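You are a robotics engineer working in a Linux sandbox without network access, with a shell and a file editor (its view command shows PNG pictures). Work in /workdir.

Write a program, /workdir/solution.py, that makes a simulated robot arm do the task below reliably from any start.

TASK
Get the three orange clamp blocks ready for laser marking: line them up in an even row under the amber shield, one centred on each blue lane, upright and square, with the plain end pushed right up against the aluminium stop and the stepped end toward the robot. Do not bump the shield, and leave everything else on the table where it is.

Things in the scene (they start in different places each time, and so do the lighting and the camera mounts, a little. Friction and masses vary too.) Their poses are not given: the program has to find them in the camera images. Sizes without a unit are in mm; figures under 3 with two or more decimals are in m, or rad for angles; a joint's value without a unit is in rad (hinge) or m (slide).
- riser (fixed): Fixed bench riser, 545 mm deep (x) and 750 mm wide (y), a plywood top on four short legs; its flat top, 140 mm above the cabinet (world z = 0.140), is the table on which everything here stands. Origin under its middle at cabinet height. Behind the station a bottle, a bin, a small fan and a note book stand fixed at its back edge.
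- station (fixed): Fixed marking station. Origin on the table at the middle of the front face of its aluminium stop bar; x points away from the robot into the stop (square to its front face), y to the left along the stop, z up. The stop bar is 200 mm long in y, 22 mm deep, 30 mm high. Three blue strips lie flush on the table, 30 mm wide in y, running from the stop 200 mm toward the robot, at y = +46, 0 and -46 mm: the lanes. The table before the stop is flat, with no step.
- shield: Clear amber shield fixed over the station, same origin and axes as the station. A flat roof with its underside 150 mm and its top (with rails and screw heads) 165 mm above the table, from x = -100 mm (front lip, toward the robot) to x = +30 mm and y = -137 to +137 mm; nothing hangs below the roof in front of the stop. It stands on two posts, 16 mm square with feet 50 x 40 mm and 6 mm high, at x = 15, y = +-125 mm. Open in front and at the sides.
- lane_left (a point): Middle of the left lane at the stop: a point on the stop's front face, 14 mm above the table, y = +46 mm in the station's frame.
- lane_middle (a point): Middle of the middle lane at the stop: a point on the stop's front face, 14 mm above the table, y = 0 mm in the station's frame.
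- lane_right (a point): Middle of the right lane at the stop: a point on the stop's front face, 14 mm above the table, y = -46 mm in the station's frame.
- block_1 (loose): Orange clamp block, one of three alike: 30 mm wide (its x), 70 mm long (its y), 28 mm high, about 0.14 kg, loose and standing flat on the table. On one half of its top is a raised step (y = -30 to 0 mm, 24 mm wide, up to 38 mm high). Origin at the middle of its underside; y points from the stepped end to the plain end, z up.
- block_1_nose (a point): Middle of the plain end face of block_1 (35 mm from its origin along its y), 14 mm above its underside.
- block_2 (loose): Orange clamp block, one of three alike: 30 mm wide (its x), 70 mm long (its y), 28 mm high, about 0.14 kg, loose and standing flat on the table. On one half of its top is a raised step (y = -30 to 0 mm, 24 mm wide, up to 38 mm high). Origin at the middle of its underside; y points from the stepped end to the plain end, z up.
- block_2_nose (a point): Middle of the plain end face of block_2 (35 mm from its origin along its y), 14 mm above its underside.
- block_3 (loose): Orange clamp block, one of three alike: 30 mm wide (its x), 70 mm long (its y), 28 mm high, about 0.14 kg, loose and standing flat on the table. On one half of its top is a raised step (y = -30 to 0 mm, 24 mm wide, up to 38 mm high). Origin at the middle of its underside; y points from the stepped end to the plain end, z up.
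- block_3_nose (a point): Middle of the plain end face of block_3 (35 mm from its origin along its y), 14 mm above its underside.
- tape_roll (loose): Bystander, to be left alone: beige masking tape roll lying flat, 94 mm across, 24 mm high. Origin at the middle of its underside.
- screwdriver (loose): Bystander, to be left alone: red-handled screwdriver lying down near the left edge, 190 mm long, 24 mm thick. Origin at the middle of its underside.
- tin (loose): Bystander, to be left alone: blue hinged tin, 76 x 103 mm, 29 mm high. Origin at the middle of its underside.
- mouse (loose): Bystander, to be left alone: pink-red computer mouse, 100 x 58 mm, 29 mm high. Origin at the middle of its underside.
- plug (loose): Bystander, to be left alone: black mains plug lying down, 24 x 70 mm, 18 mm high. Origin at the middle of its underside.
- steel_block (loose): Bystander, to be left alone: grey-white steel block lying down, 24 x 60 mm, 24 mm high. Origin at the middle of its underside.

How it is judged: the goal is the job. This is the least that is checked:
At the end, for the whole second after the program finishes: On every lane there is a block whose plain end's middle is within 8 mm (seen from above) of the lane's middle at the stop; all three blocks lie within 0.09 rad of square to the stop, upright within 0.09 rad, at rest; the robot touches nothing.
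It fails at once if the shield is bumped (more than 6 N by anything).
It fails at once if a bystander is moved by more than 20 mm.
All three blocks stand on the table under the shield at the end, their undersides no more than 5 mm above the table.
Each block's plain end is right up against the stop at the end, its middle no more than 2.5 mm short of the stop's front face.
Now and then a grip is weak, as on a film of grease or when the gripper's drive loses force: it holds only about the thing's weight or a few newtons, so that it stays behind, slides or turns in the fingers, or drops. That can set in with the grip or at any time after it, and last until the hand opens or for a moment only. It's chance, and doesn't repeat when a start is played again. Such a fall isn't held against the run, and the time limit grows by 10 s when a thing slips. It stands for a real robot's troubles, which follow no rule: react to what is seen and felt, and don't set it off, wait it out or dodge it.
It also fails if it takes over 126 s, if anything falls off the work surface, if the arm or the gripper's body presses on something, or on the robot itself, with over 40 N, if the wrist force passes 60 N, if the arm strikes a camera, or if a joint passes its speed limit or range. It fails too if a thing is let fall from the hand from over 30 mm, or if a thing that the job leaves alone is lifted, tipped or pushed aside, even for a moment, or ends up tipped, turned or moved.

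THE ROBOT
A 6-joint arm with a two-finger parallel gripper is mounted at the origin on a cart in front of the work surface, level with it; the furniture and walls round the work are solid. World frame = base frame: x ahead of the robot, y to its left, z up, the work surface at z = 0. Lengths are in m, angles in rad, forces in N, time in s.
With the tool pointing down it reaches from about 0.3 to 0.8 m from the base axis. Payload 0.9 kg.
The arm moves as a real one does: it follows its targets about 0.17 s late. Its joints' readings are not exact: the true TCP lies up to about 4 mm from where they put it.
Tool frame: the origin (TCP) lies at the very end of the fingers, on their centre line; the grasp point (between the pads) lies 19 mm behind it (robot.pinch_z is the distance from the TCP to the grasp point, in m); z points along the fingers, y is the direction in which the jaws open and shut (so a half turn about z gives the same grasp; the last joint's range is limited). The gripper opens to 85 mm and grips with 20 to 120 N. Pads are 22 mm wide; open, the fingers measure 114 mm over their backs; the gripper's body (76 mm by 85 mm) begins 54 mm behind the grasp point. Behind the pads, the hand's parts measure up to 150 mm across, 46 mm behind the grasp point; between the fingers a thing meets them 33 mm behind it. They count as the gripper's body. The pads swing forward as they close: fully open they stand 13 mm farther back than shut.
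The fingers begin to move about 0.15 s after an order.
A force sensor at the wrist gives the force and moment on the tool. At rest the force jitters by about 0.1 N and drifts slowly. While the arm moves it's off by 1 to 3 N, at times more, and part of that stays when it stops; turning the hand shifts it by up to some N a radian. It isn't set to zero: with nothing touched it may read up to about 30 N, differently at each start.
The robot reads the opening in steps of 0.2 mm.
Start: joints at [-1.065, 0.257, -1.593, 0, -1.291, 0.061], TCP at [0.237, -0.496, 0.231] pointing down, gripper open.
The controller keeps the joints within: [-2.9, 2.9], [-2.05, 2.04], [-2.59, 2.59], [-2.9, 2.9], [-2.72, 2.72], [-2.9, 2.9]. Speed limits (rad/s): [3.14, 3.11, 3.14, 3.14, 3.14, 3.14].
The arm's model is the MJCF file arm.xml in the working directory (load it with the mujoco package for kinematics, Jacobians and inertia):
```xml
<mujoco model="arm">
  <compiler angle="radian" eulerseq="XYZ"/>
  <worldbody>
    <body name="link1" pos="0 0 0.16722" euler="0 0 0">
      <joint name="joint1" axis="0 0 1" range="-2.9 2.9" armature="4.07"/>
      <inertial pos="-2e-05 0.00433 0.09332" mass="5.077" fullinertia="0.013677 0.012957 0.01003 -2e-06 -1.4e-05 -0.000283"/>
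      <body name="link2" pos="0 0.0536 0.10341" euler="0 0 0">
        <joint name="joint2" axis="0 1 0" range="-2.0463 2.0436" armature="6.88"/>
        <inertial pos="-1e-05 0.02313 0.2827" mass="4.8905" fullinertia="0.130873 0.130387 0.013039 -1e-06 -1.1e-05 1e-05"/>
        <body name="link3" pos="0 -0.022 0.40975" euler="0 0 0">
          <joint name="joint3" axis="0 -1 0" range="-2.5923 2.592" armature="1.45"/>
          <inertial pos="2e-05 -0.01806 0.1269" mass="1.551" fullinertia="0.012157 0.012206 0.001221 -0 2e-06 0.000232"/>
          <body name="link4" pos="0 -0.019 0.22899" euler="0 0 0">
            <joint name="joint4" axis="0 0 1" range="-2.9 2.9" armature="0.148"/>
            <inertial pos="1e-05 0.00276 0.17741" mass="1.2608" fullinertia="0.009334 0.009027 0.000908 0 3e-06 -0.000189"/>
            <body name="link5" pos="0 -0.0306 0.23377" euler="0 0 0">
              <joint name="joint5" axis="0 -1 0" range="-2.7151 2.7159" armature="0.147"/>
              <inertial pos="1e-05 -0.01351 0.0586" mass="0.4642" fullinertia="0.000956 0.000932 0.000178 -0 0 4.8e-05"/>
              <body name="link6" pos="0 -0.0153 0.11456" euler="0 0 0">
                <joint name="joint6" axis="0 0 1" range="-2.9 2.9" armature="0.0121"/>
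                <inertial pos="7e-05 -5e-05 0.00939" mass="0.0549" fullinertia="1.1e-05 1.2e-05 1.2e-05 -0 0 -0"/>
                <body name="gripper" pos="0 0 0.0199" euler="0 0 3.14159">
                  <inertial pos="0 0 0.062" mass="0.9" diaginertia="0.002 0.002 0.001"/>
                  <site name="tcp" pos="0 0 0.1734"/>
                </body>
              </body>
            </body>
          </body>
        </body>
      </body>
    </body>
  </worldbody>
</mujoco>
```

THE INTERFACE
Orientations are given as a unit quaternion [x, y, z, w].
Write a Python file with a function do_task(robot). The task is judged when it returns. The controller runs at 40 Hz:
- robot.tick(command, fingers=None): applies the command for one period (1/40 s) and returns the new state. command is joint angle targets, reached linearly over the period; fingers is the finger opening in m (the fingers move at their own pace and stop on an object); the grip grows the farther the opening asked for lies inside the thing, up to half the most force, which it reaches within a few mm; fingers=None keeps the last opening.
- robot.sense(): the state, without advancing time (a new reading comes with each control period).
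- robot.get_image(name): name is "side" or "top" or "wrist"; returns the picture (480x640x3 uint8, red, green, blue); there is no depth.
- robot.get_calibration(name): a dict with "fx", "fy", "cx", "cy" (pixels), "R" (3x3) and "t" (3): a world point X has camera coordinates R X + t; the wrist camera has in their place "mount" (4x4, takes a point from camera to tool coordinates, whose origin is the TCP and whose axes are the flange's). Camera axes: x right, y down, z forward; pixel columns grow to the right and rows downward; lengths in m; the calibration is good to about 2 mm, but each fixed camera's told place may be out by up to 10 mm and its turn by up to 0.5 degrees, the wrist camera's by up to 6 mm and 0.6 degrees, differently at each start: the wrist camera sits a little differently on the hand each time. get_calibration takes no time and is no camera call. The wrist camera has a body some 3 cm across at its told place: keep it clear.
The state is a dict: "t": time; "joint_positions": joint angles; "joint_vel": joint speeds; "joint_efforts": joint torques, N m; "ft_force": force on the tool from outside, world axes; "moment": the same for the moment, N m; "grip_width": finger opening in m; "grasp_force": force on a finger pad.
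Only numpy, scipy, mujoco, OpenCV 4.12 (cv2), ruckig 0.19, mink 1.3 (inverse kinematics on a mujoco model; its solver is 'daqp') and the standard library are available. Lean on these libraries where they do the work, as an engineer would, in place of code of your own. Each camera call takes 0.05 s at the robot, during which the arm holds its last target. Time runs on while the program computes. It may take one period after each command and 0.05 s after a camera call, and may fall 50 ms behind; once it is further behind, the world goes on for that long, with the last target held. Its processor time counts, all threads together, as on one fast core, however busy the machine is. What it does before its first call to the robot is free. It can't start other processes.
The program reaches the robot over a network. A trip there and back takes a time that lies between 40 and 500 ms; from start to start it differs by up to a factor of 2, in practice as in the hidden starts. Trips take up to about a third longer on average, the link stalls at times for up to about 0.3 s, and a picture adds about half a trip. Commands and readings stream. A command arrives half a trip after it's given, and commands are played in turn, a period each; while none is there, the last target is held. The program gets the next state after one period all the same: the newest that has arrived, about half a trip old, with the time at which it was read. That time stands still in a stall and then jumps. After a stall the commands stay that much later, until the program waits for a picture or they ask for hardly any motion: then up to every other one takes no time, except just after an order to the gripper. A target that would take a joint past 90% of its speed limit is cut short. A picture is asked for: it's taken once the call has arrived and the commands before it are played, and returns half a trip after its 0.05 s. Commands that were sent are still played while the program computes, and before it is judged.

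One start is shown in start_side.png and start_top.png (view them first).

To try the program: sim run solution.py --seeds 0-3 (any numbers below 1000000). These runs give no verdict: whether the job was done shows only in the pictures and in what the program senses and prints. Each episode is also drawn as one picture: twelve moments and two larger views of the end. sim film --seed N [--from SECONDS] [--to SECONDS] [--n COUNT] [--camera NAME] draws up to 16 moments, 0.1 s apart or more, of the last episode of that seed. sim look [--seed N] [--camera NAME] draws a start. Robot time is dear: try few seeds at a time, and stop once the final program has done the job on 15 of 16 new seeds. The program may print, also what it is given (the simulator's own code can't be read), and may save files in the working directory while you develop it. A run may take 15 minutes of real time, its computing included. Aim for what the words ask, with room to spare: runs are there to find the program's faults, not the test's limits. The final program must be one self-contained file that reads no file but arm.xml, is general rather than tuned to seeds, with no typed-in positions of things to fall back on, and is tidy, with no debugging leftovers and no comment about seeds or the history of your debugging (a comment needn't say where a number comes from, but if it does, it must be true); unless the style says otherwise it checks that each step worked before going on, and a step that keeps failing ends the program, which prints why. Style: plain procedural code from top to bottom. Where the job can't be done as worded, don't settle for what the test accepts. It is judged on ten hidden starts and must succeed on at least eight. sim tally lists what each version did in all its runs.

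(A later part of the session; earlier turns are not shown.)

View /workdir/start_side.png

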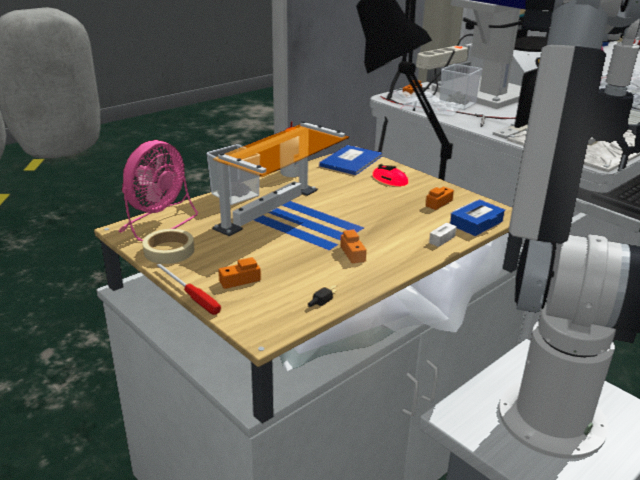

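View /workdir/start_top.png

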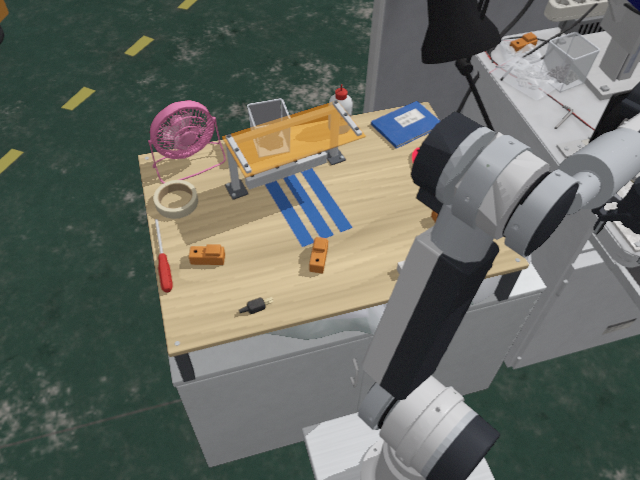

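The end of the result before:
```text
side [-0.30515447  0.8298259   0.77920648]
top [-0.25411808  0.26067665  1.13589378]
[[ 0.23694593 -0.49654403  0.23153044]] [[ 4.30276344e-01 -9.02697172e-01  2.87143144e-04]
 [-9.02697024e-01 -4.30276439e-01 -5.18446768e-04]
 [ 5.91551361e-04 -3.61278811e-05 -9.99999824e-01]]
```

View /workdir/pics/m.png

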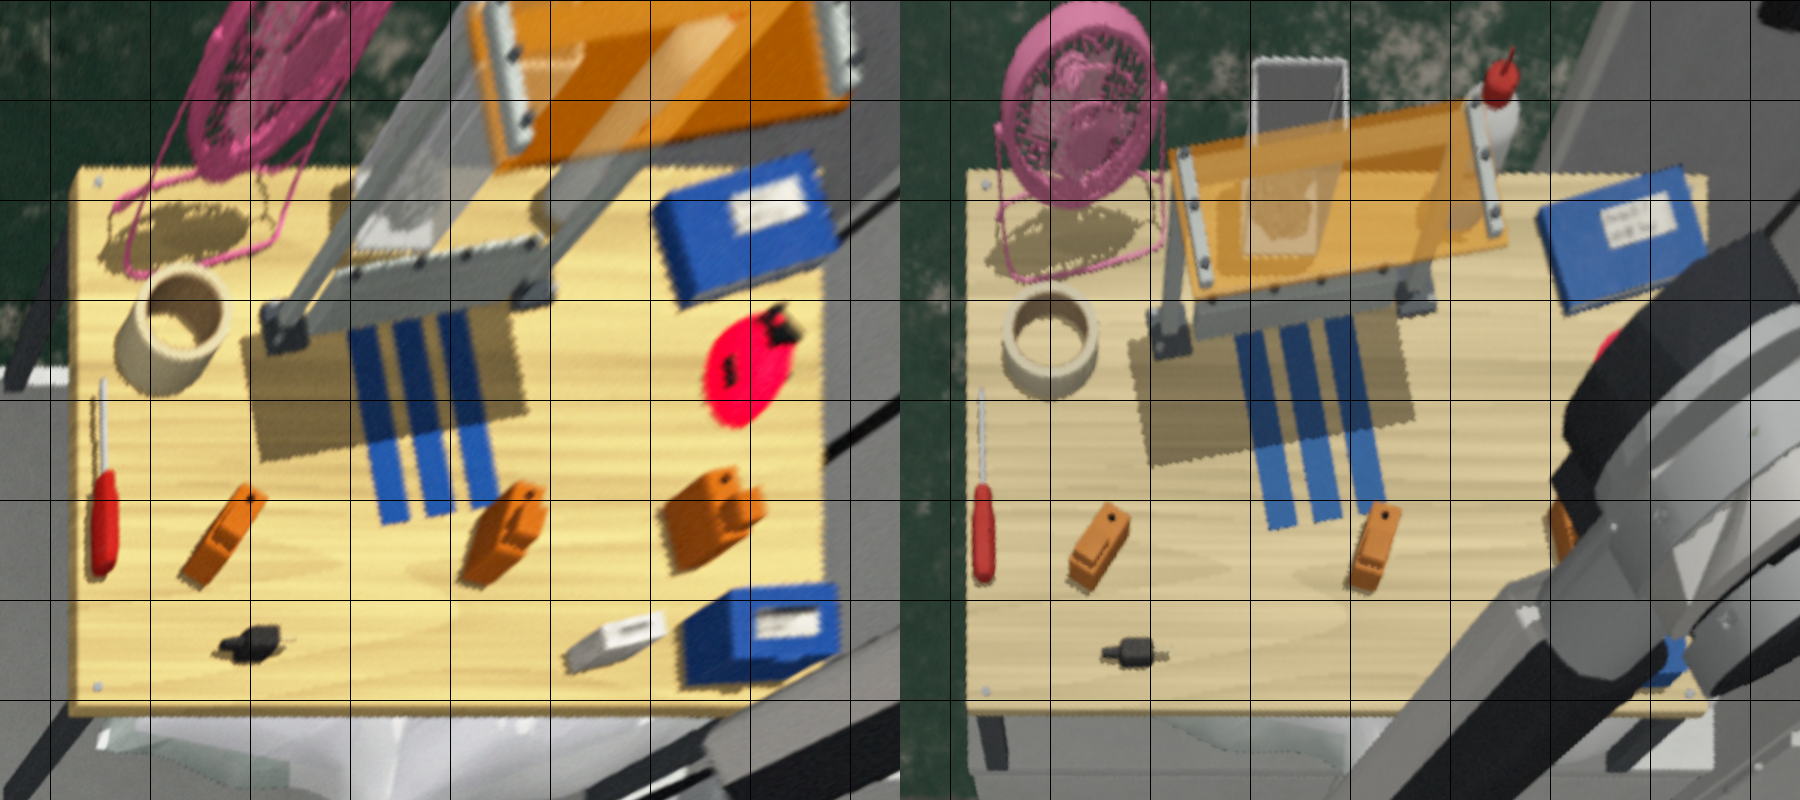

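```bash
cd /workdir; cat > k.py <<'E'
import numpy as np, mujoco, mink, time, pickle
from scipy.spatial.transform import Rotation as Rot
m=mujoco.MjModel.from_xml_path('arm.xml')
cfg=mink.Configuration(m); task=mink.FrameTask('tcp','site',1,0.3,lm_damping=1e-3); lim=[mink.ConfigurationLimit(m)]
def pose(p,yaw,tilt,spin=0):
    T=np.eye(4);T[:3,:3]=Rot.from_euler('ZYXZ'[:3],[yaw,-tilt,np.pi]).as_matrix()@Rot.from_euler('z',spin).as_matrix();T[:3,3]=p;return T
def ik(T,q):
    cfg.update(q);task.set_target(mink.SE3.from_matrix(T))
    for i in range(60):
        cfg.integrate_inplace(mink.solve_ik(cfg,[task],1,'daqp',1e-6,limits=lim),1)
        e=np.linalg.norm(task.compute_error(cfg))
        if e<1e-4:break
    return cfg.q.copy(),e,i
if __name__=='__main__':
  print(pose([0,0,0],0,.5).round(2))
  t=time.time()
  for sx in (.64,.72):
   for psi,y in ((0,0),(.3,-.09),(-.3,.09),(-.1,-.03)):
    for spin in (1.57,-1.57):
      q=np.array([0,0,-2,0,-.8,spin]);o=[]
      for x,th in ((-.21,25),(-.14,32),(-.075,40)):
        q,e,i=ik(pose([sx+x*np.cos(psi),y+x*np.sin(psi),.153],psi,np.radians(th),spin),q);o.append(f'{q.round(2)} {i}')
      print(sx,psi,y,*o)
  print(time.time()-t)
  D=pickle.load(open('d/p0.pkl','rb'))
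E
python k.py; python -c "
import cv2,numpy as np
cv2.imwrite('pics/m.png',cv2.resize(np.hstack([cv2.imread(f'd/p0_{n}.png') for n in ['side','top']]),None,fx=1.5,fy=1.5))"
```

View /workdir/pics/m.png

```text
[[ 0.88 -0.    0.48  0.  ]
 [ 0.   -1.   -0.    0.  ]
 [ 0.48  0.   -0.88  0.  ]
 [ 0.    0.    0.    1.  ]]
0.64 0 0 [ 0.11 -0.25 -2.36 -0.08 -0.6   1.74] 2 [ 0.1  -0.11 -2.3  -0.13 -0.4   1.78] 2 [ 0.08  0.01 -2.27 -0.32 -0.17  1.95] 2
0.64 0 0 [ 0.11 -0.25 -2.36 -0.08 -0.6  -1.4 ] 2 [ 0.1  -0.11 -2.3  -0.13 -0.4  -1.36] 2 [ 0.08  0.01 -2.27 -0.32 -0.17 -1.19] 2
0.64 0.3 -0.09 [-0.46 -0.06 -2.15  0.43 -0.77  0.53] 3 [-0.41  0.03 -2.09  0.6  -0.66  0.45] 2 [-0.38  0.13 -2.04  0.85 -0.57  0.25] 2
0.64 0.3 -0.09 [-0.46 -0.06 -2.15  0.43 -0.77 -2.61] 3 [-0.41  0.03 -2.09  0.6  -0.66 -2.69] 2 [-0.38  0.13 -2.04  0.85 -0.57 -2.89] 2
0.64 -0.3 0.09 [ 0.62 -0.06 -2.24 -0.51 -0.75  2.83] 3 [ 0.52  0.03 -2.21 -0.7  -0.63  2.9 ] 59 [ 0.41  0.11 -2.14 -0.82 -0.52  2.9 ] 59
0.64 -0.3 0.09 [ 0.62 -0.06 -2.24 -0.51 -0.75 -0.31] 3 [ 0.53  0.03 -2.22 -0.73 -0.63 -0.2 ] 2 [ 0.44  0.13 -2.2  -1.08 -0.52  0.07] 2
0.64 -0.1 -0.03 [ 0.12 -0.24 -2.36 -0.17 -0.6   1.91] 2 [ 0.09 -0.11 -2.31 -0.27 -0.4   1.98] 2 [ 0.06  0.02 -2.29 -0.63 -0.17  2.32] 2
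0.64 -0.1 -0.03 [ 0.12 -0.24 -2.36 -0.17 -0.6  -1.23] 2 [ 0.09 -0.11 -2.31 -0.27 -0.4  -1.16] 2 [ 0.06  0.02 -2.29 -0.63 -0.17 -0.82] 2
0.72 0 0 [ 0.09 -0.03 -2.17 -0.07 -0.56  1.71] 2 [ 0.08  0.09 -2.1  -0.11 -0.4   1.74] 2 [ 0.07  0.2  -2.06 -0.24 -0.2   1.86] 2
0.72 0 0 [ 0.09 -0.03 -2.17 -0.07 -0.56 -1.43] 2 [ 0.08  0.09 -2.1  -0.11 -0.4  -1.4 ] 2 [ 0.07  0.2  -2.06 -0.24 -0.2  -1.28] 2
0.72 0.3 -0.09 [-0.38  0.11 -1.98  0.4  -0.74  0.63] 3 [-0.34  0.2  -1.91  0.55 -0.64  0.55] 2 [-0.32  0.29 -1.85  0.79 -0.55  0.36] 2
0.72 0.3 -0.09 [-0.38  0.11 -1.98  0.4  -0.74 -2.51] 3 [-0.34  0.2  -1.91  0.55 -0.64 -2.59] 2 [-0.32  0.29 -1.85  0.79 -0.55 -2.78] 2
0.72 -0.3 0.09 [ 0.51  0.11 -2.07 -0.49 -0.72  2.71] 3 [ 0.44  0.2  -2.03 -0.69 -0.6   2.83] 2 [ 0.37  0.28 -1.96 -0.86 -0.51  2.9 ] 59
0.72 -0.3 0.09 [ 0.51  0.11 -2.07 -0.49 -0.72 -0.43] 3 [ 0.44  0.2  -2.03 -0.69 -0.6  -0.31] 2 [ 0.38  0.29 -2.   -1.02 -0.49 -0.05] 2
0.72 -0.1 -0.03 [ 0.1  -0.03 -2.18 -0.15 -0.57  1.88] 2 [ 0.08  0.09 -2.11 -0.24 -0.4   1.95] 2 [ 0.05  0.2  -2.08 -0.53 -0.2   2.21] 2
0.72 -0.1 -0.03 [ 0.1  -0.03 -2.18 -0.15 -0.57 -1.26] 2 [ 0.08  0.09 -2.11 -0.24 -0.4  -1.19] 2 [ 0.05  0.2  -2.08 -0.53 -0.2  -0.93] 2
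0.06581449508666992
```

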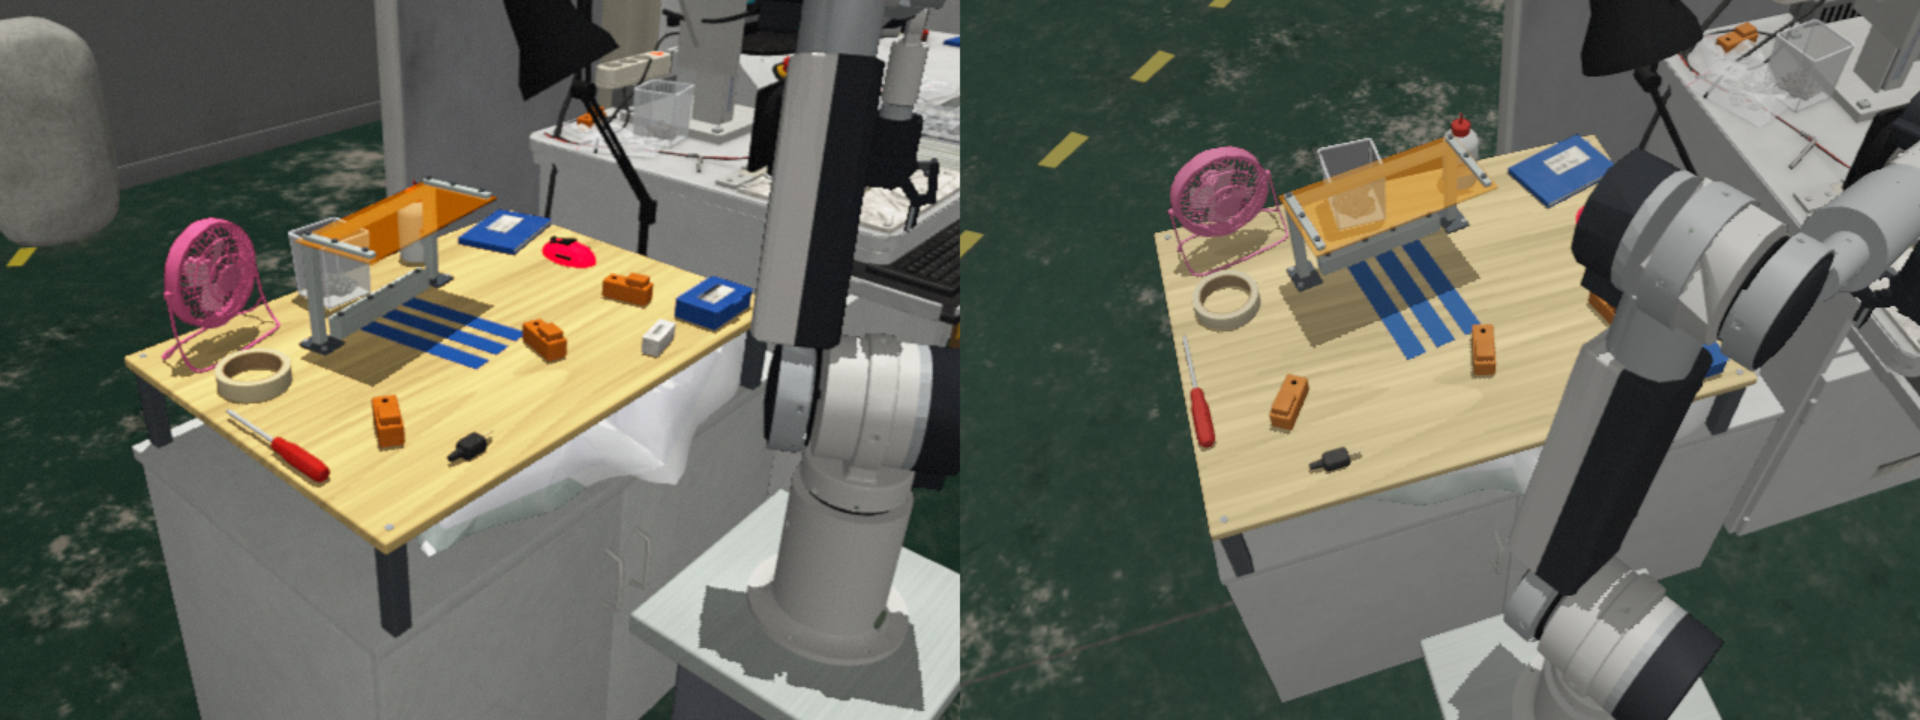

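```bash
cd /workdir; python - <<'E'
import pickle,numpy as np,cv2
D=pickle.load(open('d/p0.pkl','rb'))
P=[np.array([[c['fx'],0,c['cx']],[0,c['fy'],c['cy']],[0,0,1]])@np.c_[c['R'],c['t']] for c in (D['side'],D['top'])]
for a,b in [((583,90),(686,78)),((550,70),(680,55)),((648,212),(745,200))]:
    X=cv2.triangulatePoints(*P,np.array(a)/1.5,np.array(b)/1.5);print((X[:3]/X[3]).ravel())
E
cat > p1.py <<'E'
import numpy as np, cv2, pickle, mujoco, mink, time
from scipy.spatial.transform import Rotation as Rot
m=mujoco.MjModel.from_xml_path('arm.xml')
cfg=mink.Configuration(m); task=mink.FrameTask('tcp','site',1,0.3,lm_damping=1e-3); lim=[mink.ConfigurationLimit(m)]
def pose(p,yaw,tilt,spin=0):
    T=np.eye(4);T[:3,:3]=Rot.from_euler('ZYX',[yaw,-tilt,np.pi]).as_matrix()@Rot.from_euler('z',spin).as_matrix();T[:3,3]=p;return T
def ik(T,q):
    cfg.update(q);task.set_target(mink.SE3.from_matrix(T))
    for i in range(60):
        cfg.integrate_inplace(mink.solve_ik(cfg,[task],1,'daqp',1e-6,limits=lim),1)
        if np.linalg.norm(task.compute_error(cfg))<1e-5:break
    return cfg.q.copy()
def fk(q):
    cfg.update(q);return cfg.get_transform_frame_to_world('tcp','site').as_matrix()
def do_task(robot):
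    q=robot.sense()['joint_positions'].copy(); L=[]; I=[]
    def tick(c,f=None):
        s=robot.tick(c,f);L.append((c.copy(),f,s));return s
    def go(T,dur,f=None):
        nonlocal q
        g=ik(T,q);n=int(dur*40)
        for i in range(1,n+1):
            u=i/n;tick(q+(g-q)*(u**3*(10-15*u+6*u*u)),f)
        q=g
    def hold(d,f=None):
        for i in range(int(d*40)):s=tick(q,f)
        return s
    def pic(n='wrist'):
        hold(.4);im=robot.get_image(n);s=robot.sense();I.append((n,im,fk(s['joint_positions']),robot.get_calibration(n)))
        print(len(I)-1,s['t'],(fk(s['joint_positions'])-fk(q))[:3,3].round(4),s['ft_force'].round(1))
    pic('side')
    go(pose([.28,-.42,.36],-.9,0),1)
    go(pose([.44,0,.36],0,0),1.6);pic();pic('top')
    go(pose([.45,.22,.36],0,0),1)
    go(pose([.43,.24,.23],-.55,.43),1.3);pic()
    go(pose([.42,-.03,.24],-.3,.43),1.3);pic()
    go(pose([.47,.0,.24],.18,.43),1,0.0);pic()
    go(pose([.47,.0,.22],.18,.43,-1.57),1.3,0.0);pic()
    go(pose([.53,.012,.21],.18,.65,-1.57),1.3,0.0)
    go(pose([.57,.02,.155],.18,.70,-1.57),1.3,0.0);pic();pic('side')
    f0=hold(.5)['ft_force']
    for z in np.arange(.152,.138,-.001):
        go(pose([.57,.02,z],.18,.70,-1.57),.15);s=hold(.6)
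        print(round(z,4),fk(s['joint_positions'])[2,3].round(4),(s['ft_force']-f0).round(1),s['grip_width'])
        if s['ft_force'][2]-f0[2]>14:break
    go(pose([.53,.012,.21],.18,.65,-1.57),1.,0.0)
    pickle.dump((L,I),open('d/p1.pkl','wb'))
E
sim run p1.py --seeds 1; python -c "
import cv2,numpy as np,pickle
L,I=pickle.load(open('d/p1.pkl','rb'))
ims=[i[1][:,:,::-1] for i in I]
cv2.imwrite('pics/m.png',np.vstack([np.hstack(ims[k:k+3]) for k in (0,3,6)]))"
```

View /workdir/pics/m.png

```text
[ 0.62453333 -0.30758462  0.4006306 ]
[ 0.68013468 -0.31245678  0.41248925]
[ 0.57033698 -0.41860195  0.19337426]
seed 1: ran (28.91 s)
  peaks (forces smoothed over 0.04 s; joint_speed as a share of its limit): {'wrist_N': 30.04, 'joint_speed': 0.65}
  printed:
    0 0.6917 [0. 0. 0.] [  1.6 -10.8  -4.9]
    1 4.2583 [-0.     -0.0003  0.    ] [ 2.2 -9.  -5.1]
    2 5.1 [0. 0. 0.] [ 2.  -8.8 -5.4]
    3 8.325 [ 0.0002 -0.      0.0001] [ 2.  -9.7 -4.1]
    4 10.475 [ 0.0001  0.0004 -0.0001] [ 2.2 -9.4 -4.3]
    5 12.4083 [-0.0002  0.0001 -0.    ] [ 1.5 -9.2 -4.2]
    6 14.5917 [0.0002 0.     0.0003] [-0.2 -8.  -5.2]
    7 18.1083 [ 0.     -0.      0.0001] [-0.3 -7.9 -5.3]
    8 18.9583 [0. 0. 0.] [-0.3 -8.2 -5.3]
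    0.152 0.1526 [-0.  -0.2 -0.2] 0.0
    0.151 0.1515 [-0.1 -0.2 -0.2] 0.0
    0.15 0.15 [ 0.2 -0.2  0. ] 0.0
    0.149 0.1489 [ 0.2 -0.2  0. ] 0.0
    0.148 0.1481 [0.  0.2 0.3] 0.0
    0.147 0.147 [ 0.4 -0.  -0. ] 0.0
    0.146 0.1463 [-2.3 -0.6  4.3] -0.0
    0.145 0.146 [-10.2  -0.8  13.8] -0.0
    0.144 0.1458 [-18.9  -1.7  22.6] -0.0
seed 1 drawn, picture: /workdir/pics/film_2_1.png
1 run
```

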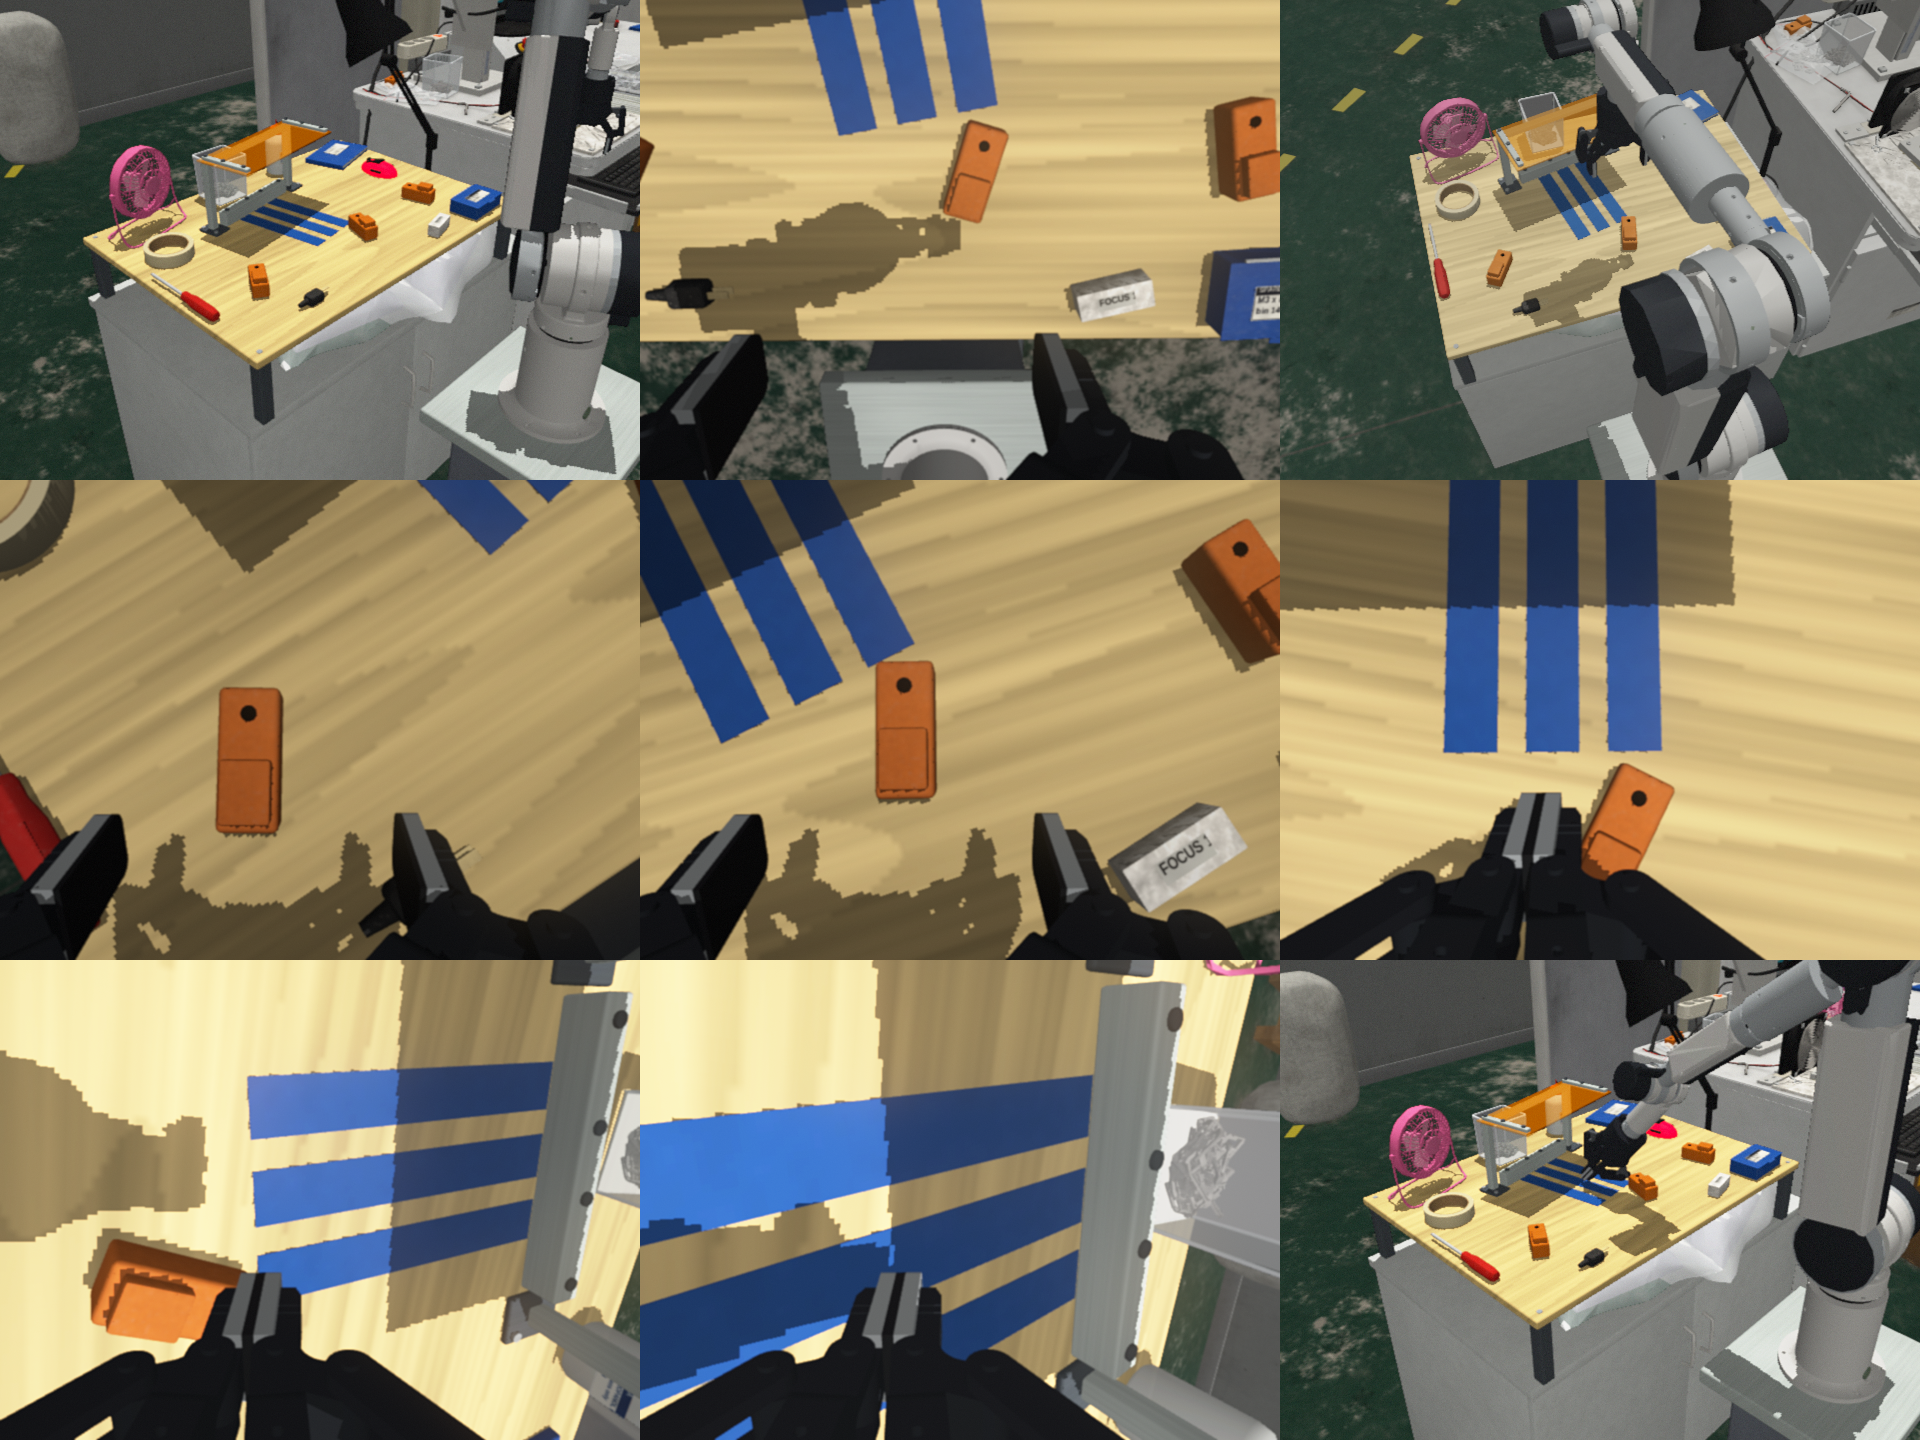

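```bash
cd /workdir; for s in $(seq 7 26); do sim look --seed $s >/dev/null; done; python - <<'E'
import cv2,numpy as np,pickle
ims=[cv2.imread(f'pics/look_{i}.png')[100:380,70:550] for i in range(7,27)]
cv2.imwrite('pics/m.png',np.vstack([np.hstack(ims[k:k+4]) for k in range(0,20,4)]))
L,I=pickle.load(open('d/p1.pkl','rb'))
a=I[5][1][290:480,150:400,::-1];b=I[4][1][300:490,330:580,::-1];b=cv2.resize(b,(250,190))
g=lambda x:(255*(x/255.)**.5).astype('uint8')
cv2.imwrite('pics/m2.png',cv2.resize(g(np.hstack([a,b])),None,fx=3.5,fy=3.5,interpolation=cv2.INTER_CUBIC))
for k,pts in {3:[(248,233),(248,260),(279,280),(100,100),(250,30),(500,40),(60,440)],4:[(560,130),(590,150),(50,50),(20,130)],7:[(100,50),(300,50),(300,200),(100,200),(470,200),(245,350)],6:[(150,340),(105,300)]}.items():
    h=cv2.cvtColor(I[k][1],cv2.COLOR_RGB2HSV)
    for u,v in pts: print(k,u,v,I[k][1][v,u],h[v,u])
t=np.array([l[2]['t'] for l in L]);print(np.unique(np.diff(t).round(3),return_counts=True))
E
```

View /workdir/pics/m.png

View /workdir/pics/m2.png

```text
3 248 233 [24 17 11] [ 14 138  24]
3 248 260 [164  85  35] [ 12 201 164]
3 279 280 [75 38 15] [ 12 204  75]
3 100 100 [164 141  94] [ 20 109 164]
3 250 30 [81 69 45] [ 20 113  81]
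3 500 40 [ 46  66 112] [111 150 112]
3 60 440 [10  9 10] [150  26  10]
4 560 130 [111  94  61] [ 20 115 111]
4 590 150 [67 41 21] [ 13 175  67]
4 50 50 [89 76 50] [ 20 112  89]
4 20 130 [14 29 57] [110 192  57]
7 100 50 [243 229 166] [ 25  81 243]
7 300 50 [157 135  92] [ 20 106 157]
7 300 200 [ 40  62 108] [110 161 108]
7 100 200 [ 61 124 212] [108 182 212]
7 470 200 [124 127 124] [ 60   6 127]
7 245 350 [101 103 103] [ 90   5 103]
6 150 340 [237 139  62] [ 13 188 237]
6 105 300 [116  60  24] [ 12 202 116]
(array([0.   , 0.008, 0.017, 0.025, 0.033, 0.042, 0.05 , 0.058, 0.067,
       0.075, 0.083, 0.092, 0.1  , 0.15 , 0.467, 0.475, 0.483, 0.5  ,
       0.533, 0.55 , 0.592]), array([ 45,  41,  87, 622,  45,  25,  18,   8,   7,   2,   1,   4,   2,
         1,   2,   1,   2,   1,   1,   1,   1]))
```

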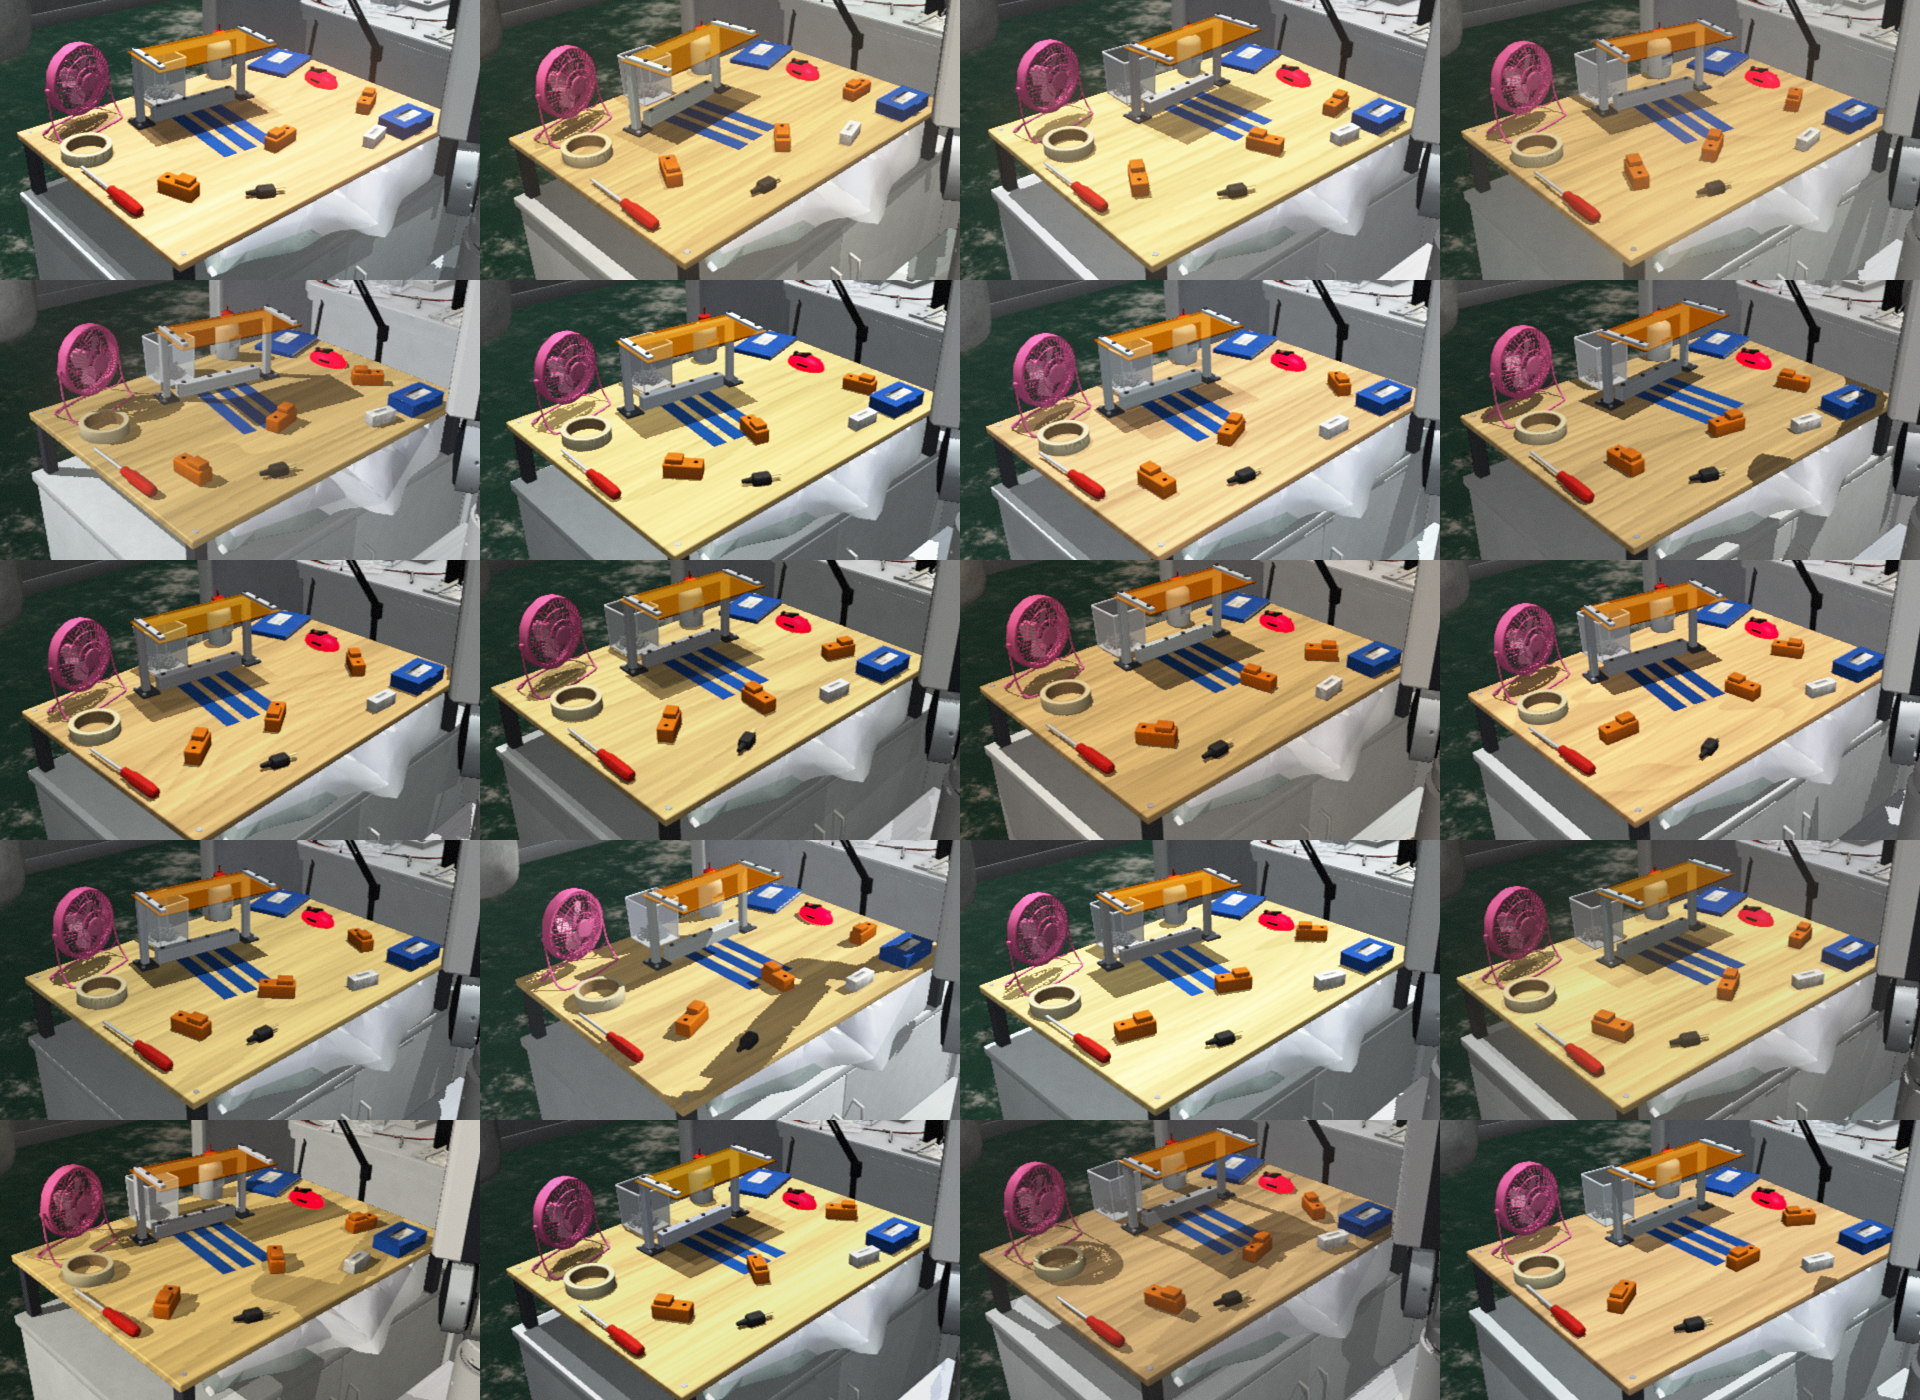

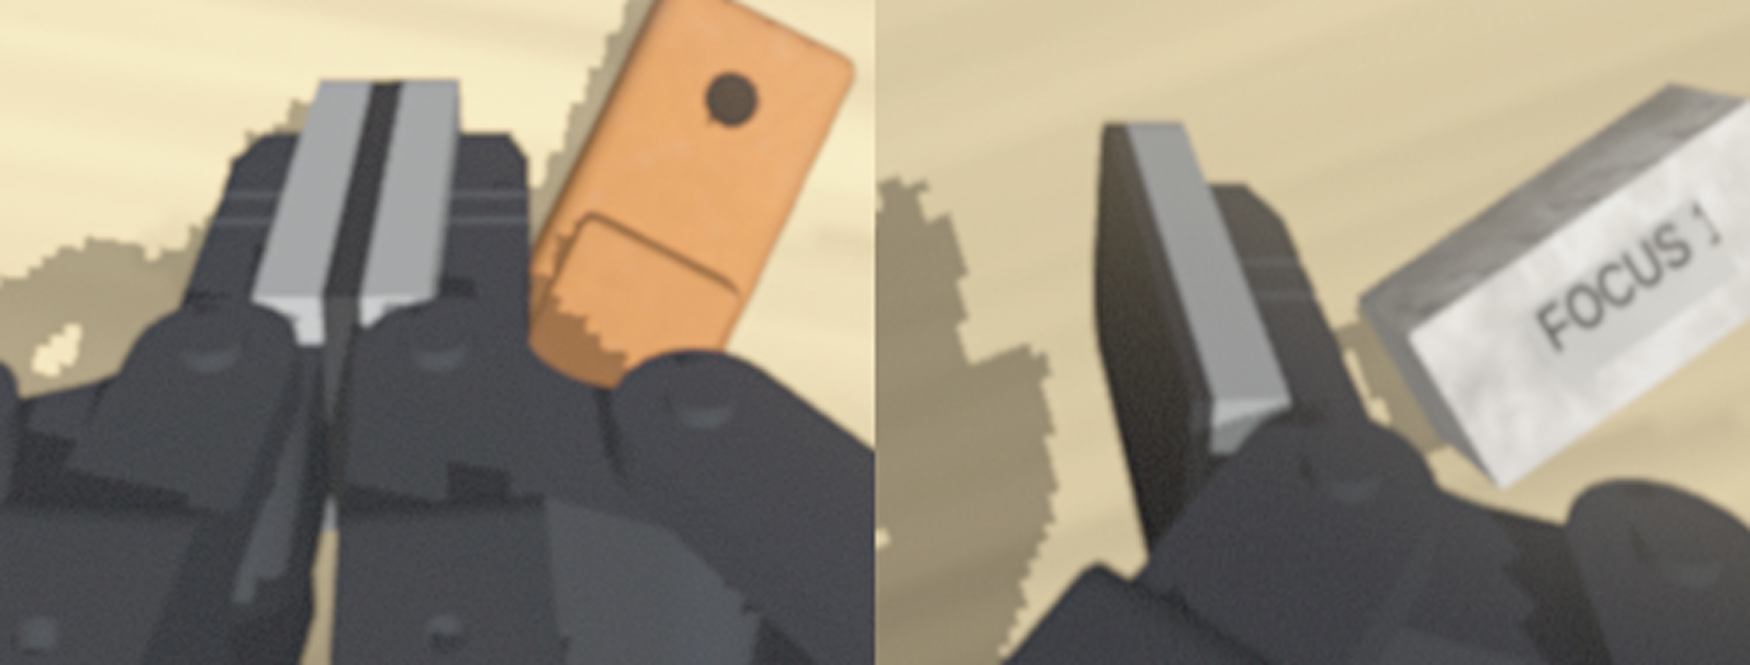

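```bash
cd /workdir; python - <<'E'
import cv2,numpy as np,pickle
out=[]
for i in range(3,27):
    im=cv2.imread(f'pics/look_{i}.png')[100:340,150:530]
    h=cv2.cvtColor(im,cv2.COLOR_BGR2HSV)
    o=cv2.inRange(h,(6,150,40),(16,255,255));b=cv2.inRange(h,(98,70,25),(125,255,255))
    v=im//3;v[o>0]=(0,255,255);v[b>0]=(255,120,0);out.append(v)
    w=h[170:220,150:230].reshape(-1,3);w=w[w[:,2]>100]
    core=cv2.erode(o,np.ones((3,3)))>0;core[:70]=0
    print(i,'wood',np.percentile(w[:,0],[5,50]),np.percentile(w[:,1],[50,95]),'orange',np.percentile(h[core][:,0],[2,50,98]),np.percentile(h[core][:,1],[2,50]),np.percentile(h[core][:,2],[2,50]))
cv2.imwrite('pics/m.png',np.vstack([np.hstack(out[k:k+4]) for k in range(0,24,4)]))
E
```

View /workdir/pics/m.png

```text
3 wood [19. 20.] [110. 118.] orange [12. 13. 15.] [212. 227.] [ 90. 117.]
4 wood [21. 25.] [102. 117.] orange [12. 14. 15.] [181. 203.] [ 96. 128.]
5 wood [18. 24.] [ 97. 125.] orange [11. 13. 16.] [214. 233.] [ 81. 104.]
6 wood [17. 19.] [100. 108.] orange [12. 13. 15.] [215. 230.] [ 85. 128.]
7 wood [17. 24.] [ 74. 114.] orange [11. 13. 16.] [165. 202.] [ 91. 131.]
8 wood [18. 21.] [106. 116.] orange [11. 13. 15.] [183. 204.] [125.64 171.  ]
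9 wood [20. 25.] [ 85. 110.] orange [12. 14. 16.] [175. 193.] [115.6 141. ]
10 wood [17. 20.] [103. 112.] orange [12. 13. 14.] [168. 192.] [135. 169.]
11 wood [19. 20.] [109. 114.] orange [12. 13. 14.] [181. 205.] [114. 172.]
12 wood [22. 26.] [ 86. 101.] orange [12. 14. 16.] [212. 228.] [ 85. 104.]
13 wood [18. 22.] [ 87. 101.] orange [12. 14. 16.] [212. 226.] [107.42 134.5 ]
14 wood [18. 19.] [110. 115.] orange [12. 13. 14.] [217. 231.] [ 97. 138.]
15 wood [19. 20.] [109. 118.] orange [12. 14. 15.] [217. 232.] [ 71. 140.]
16 wood [20. 22.] [105. 114.] orange [12. 13. 15.] [217. 233.] [ 73.82 107.  ]
17 wood [ 5. 19.] [124. 131.] orange [11. 13. 14.] [220. 237.] [102. 133.]
18 wood [16. 20.] [107. 124.] orange [12. 13. 15.] [214. 229.] [ 99. 131.]
19 wood [21. 22.] [108. 116.] orange [12. 13. 14.] [215. 232.] [ 76.82 116.  ]
20 wood [19. 21.] [108. 117.] orange [12. 14. 16.] [208. 222.] [110. 179.]
21 wood [23. 27.] [66. 97.] orange [12. 13. 16.] [211. 228.] [ 92. 104.]
22 wood [20. 23.] [101. 112.] orange [12. 14. 15.] [169.2 194. ] [101.2 138. ]
23 wood [19. 21.] [127. 135.] orange [12. 13. 14.] [219. 236.] [ 84. 162.]
24 wood [23. 28.] [ 85. 103.] orange [12. 14. 16.] [215. 233.] [ 78.46 109.  ]
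25 wood [17. 18.] [109. 115.] orange [11. 13. 14.] [188. 208.] [ 90.18 121.  ]
26 wood [17. 18.] [103. 111.] orange [12. 14. 15.] [215. 231.] [ 85. 130.]
```

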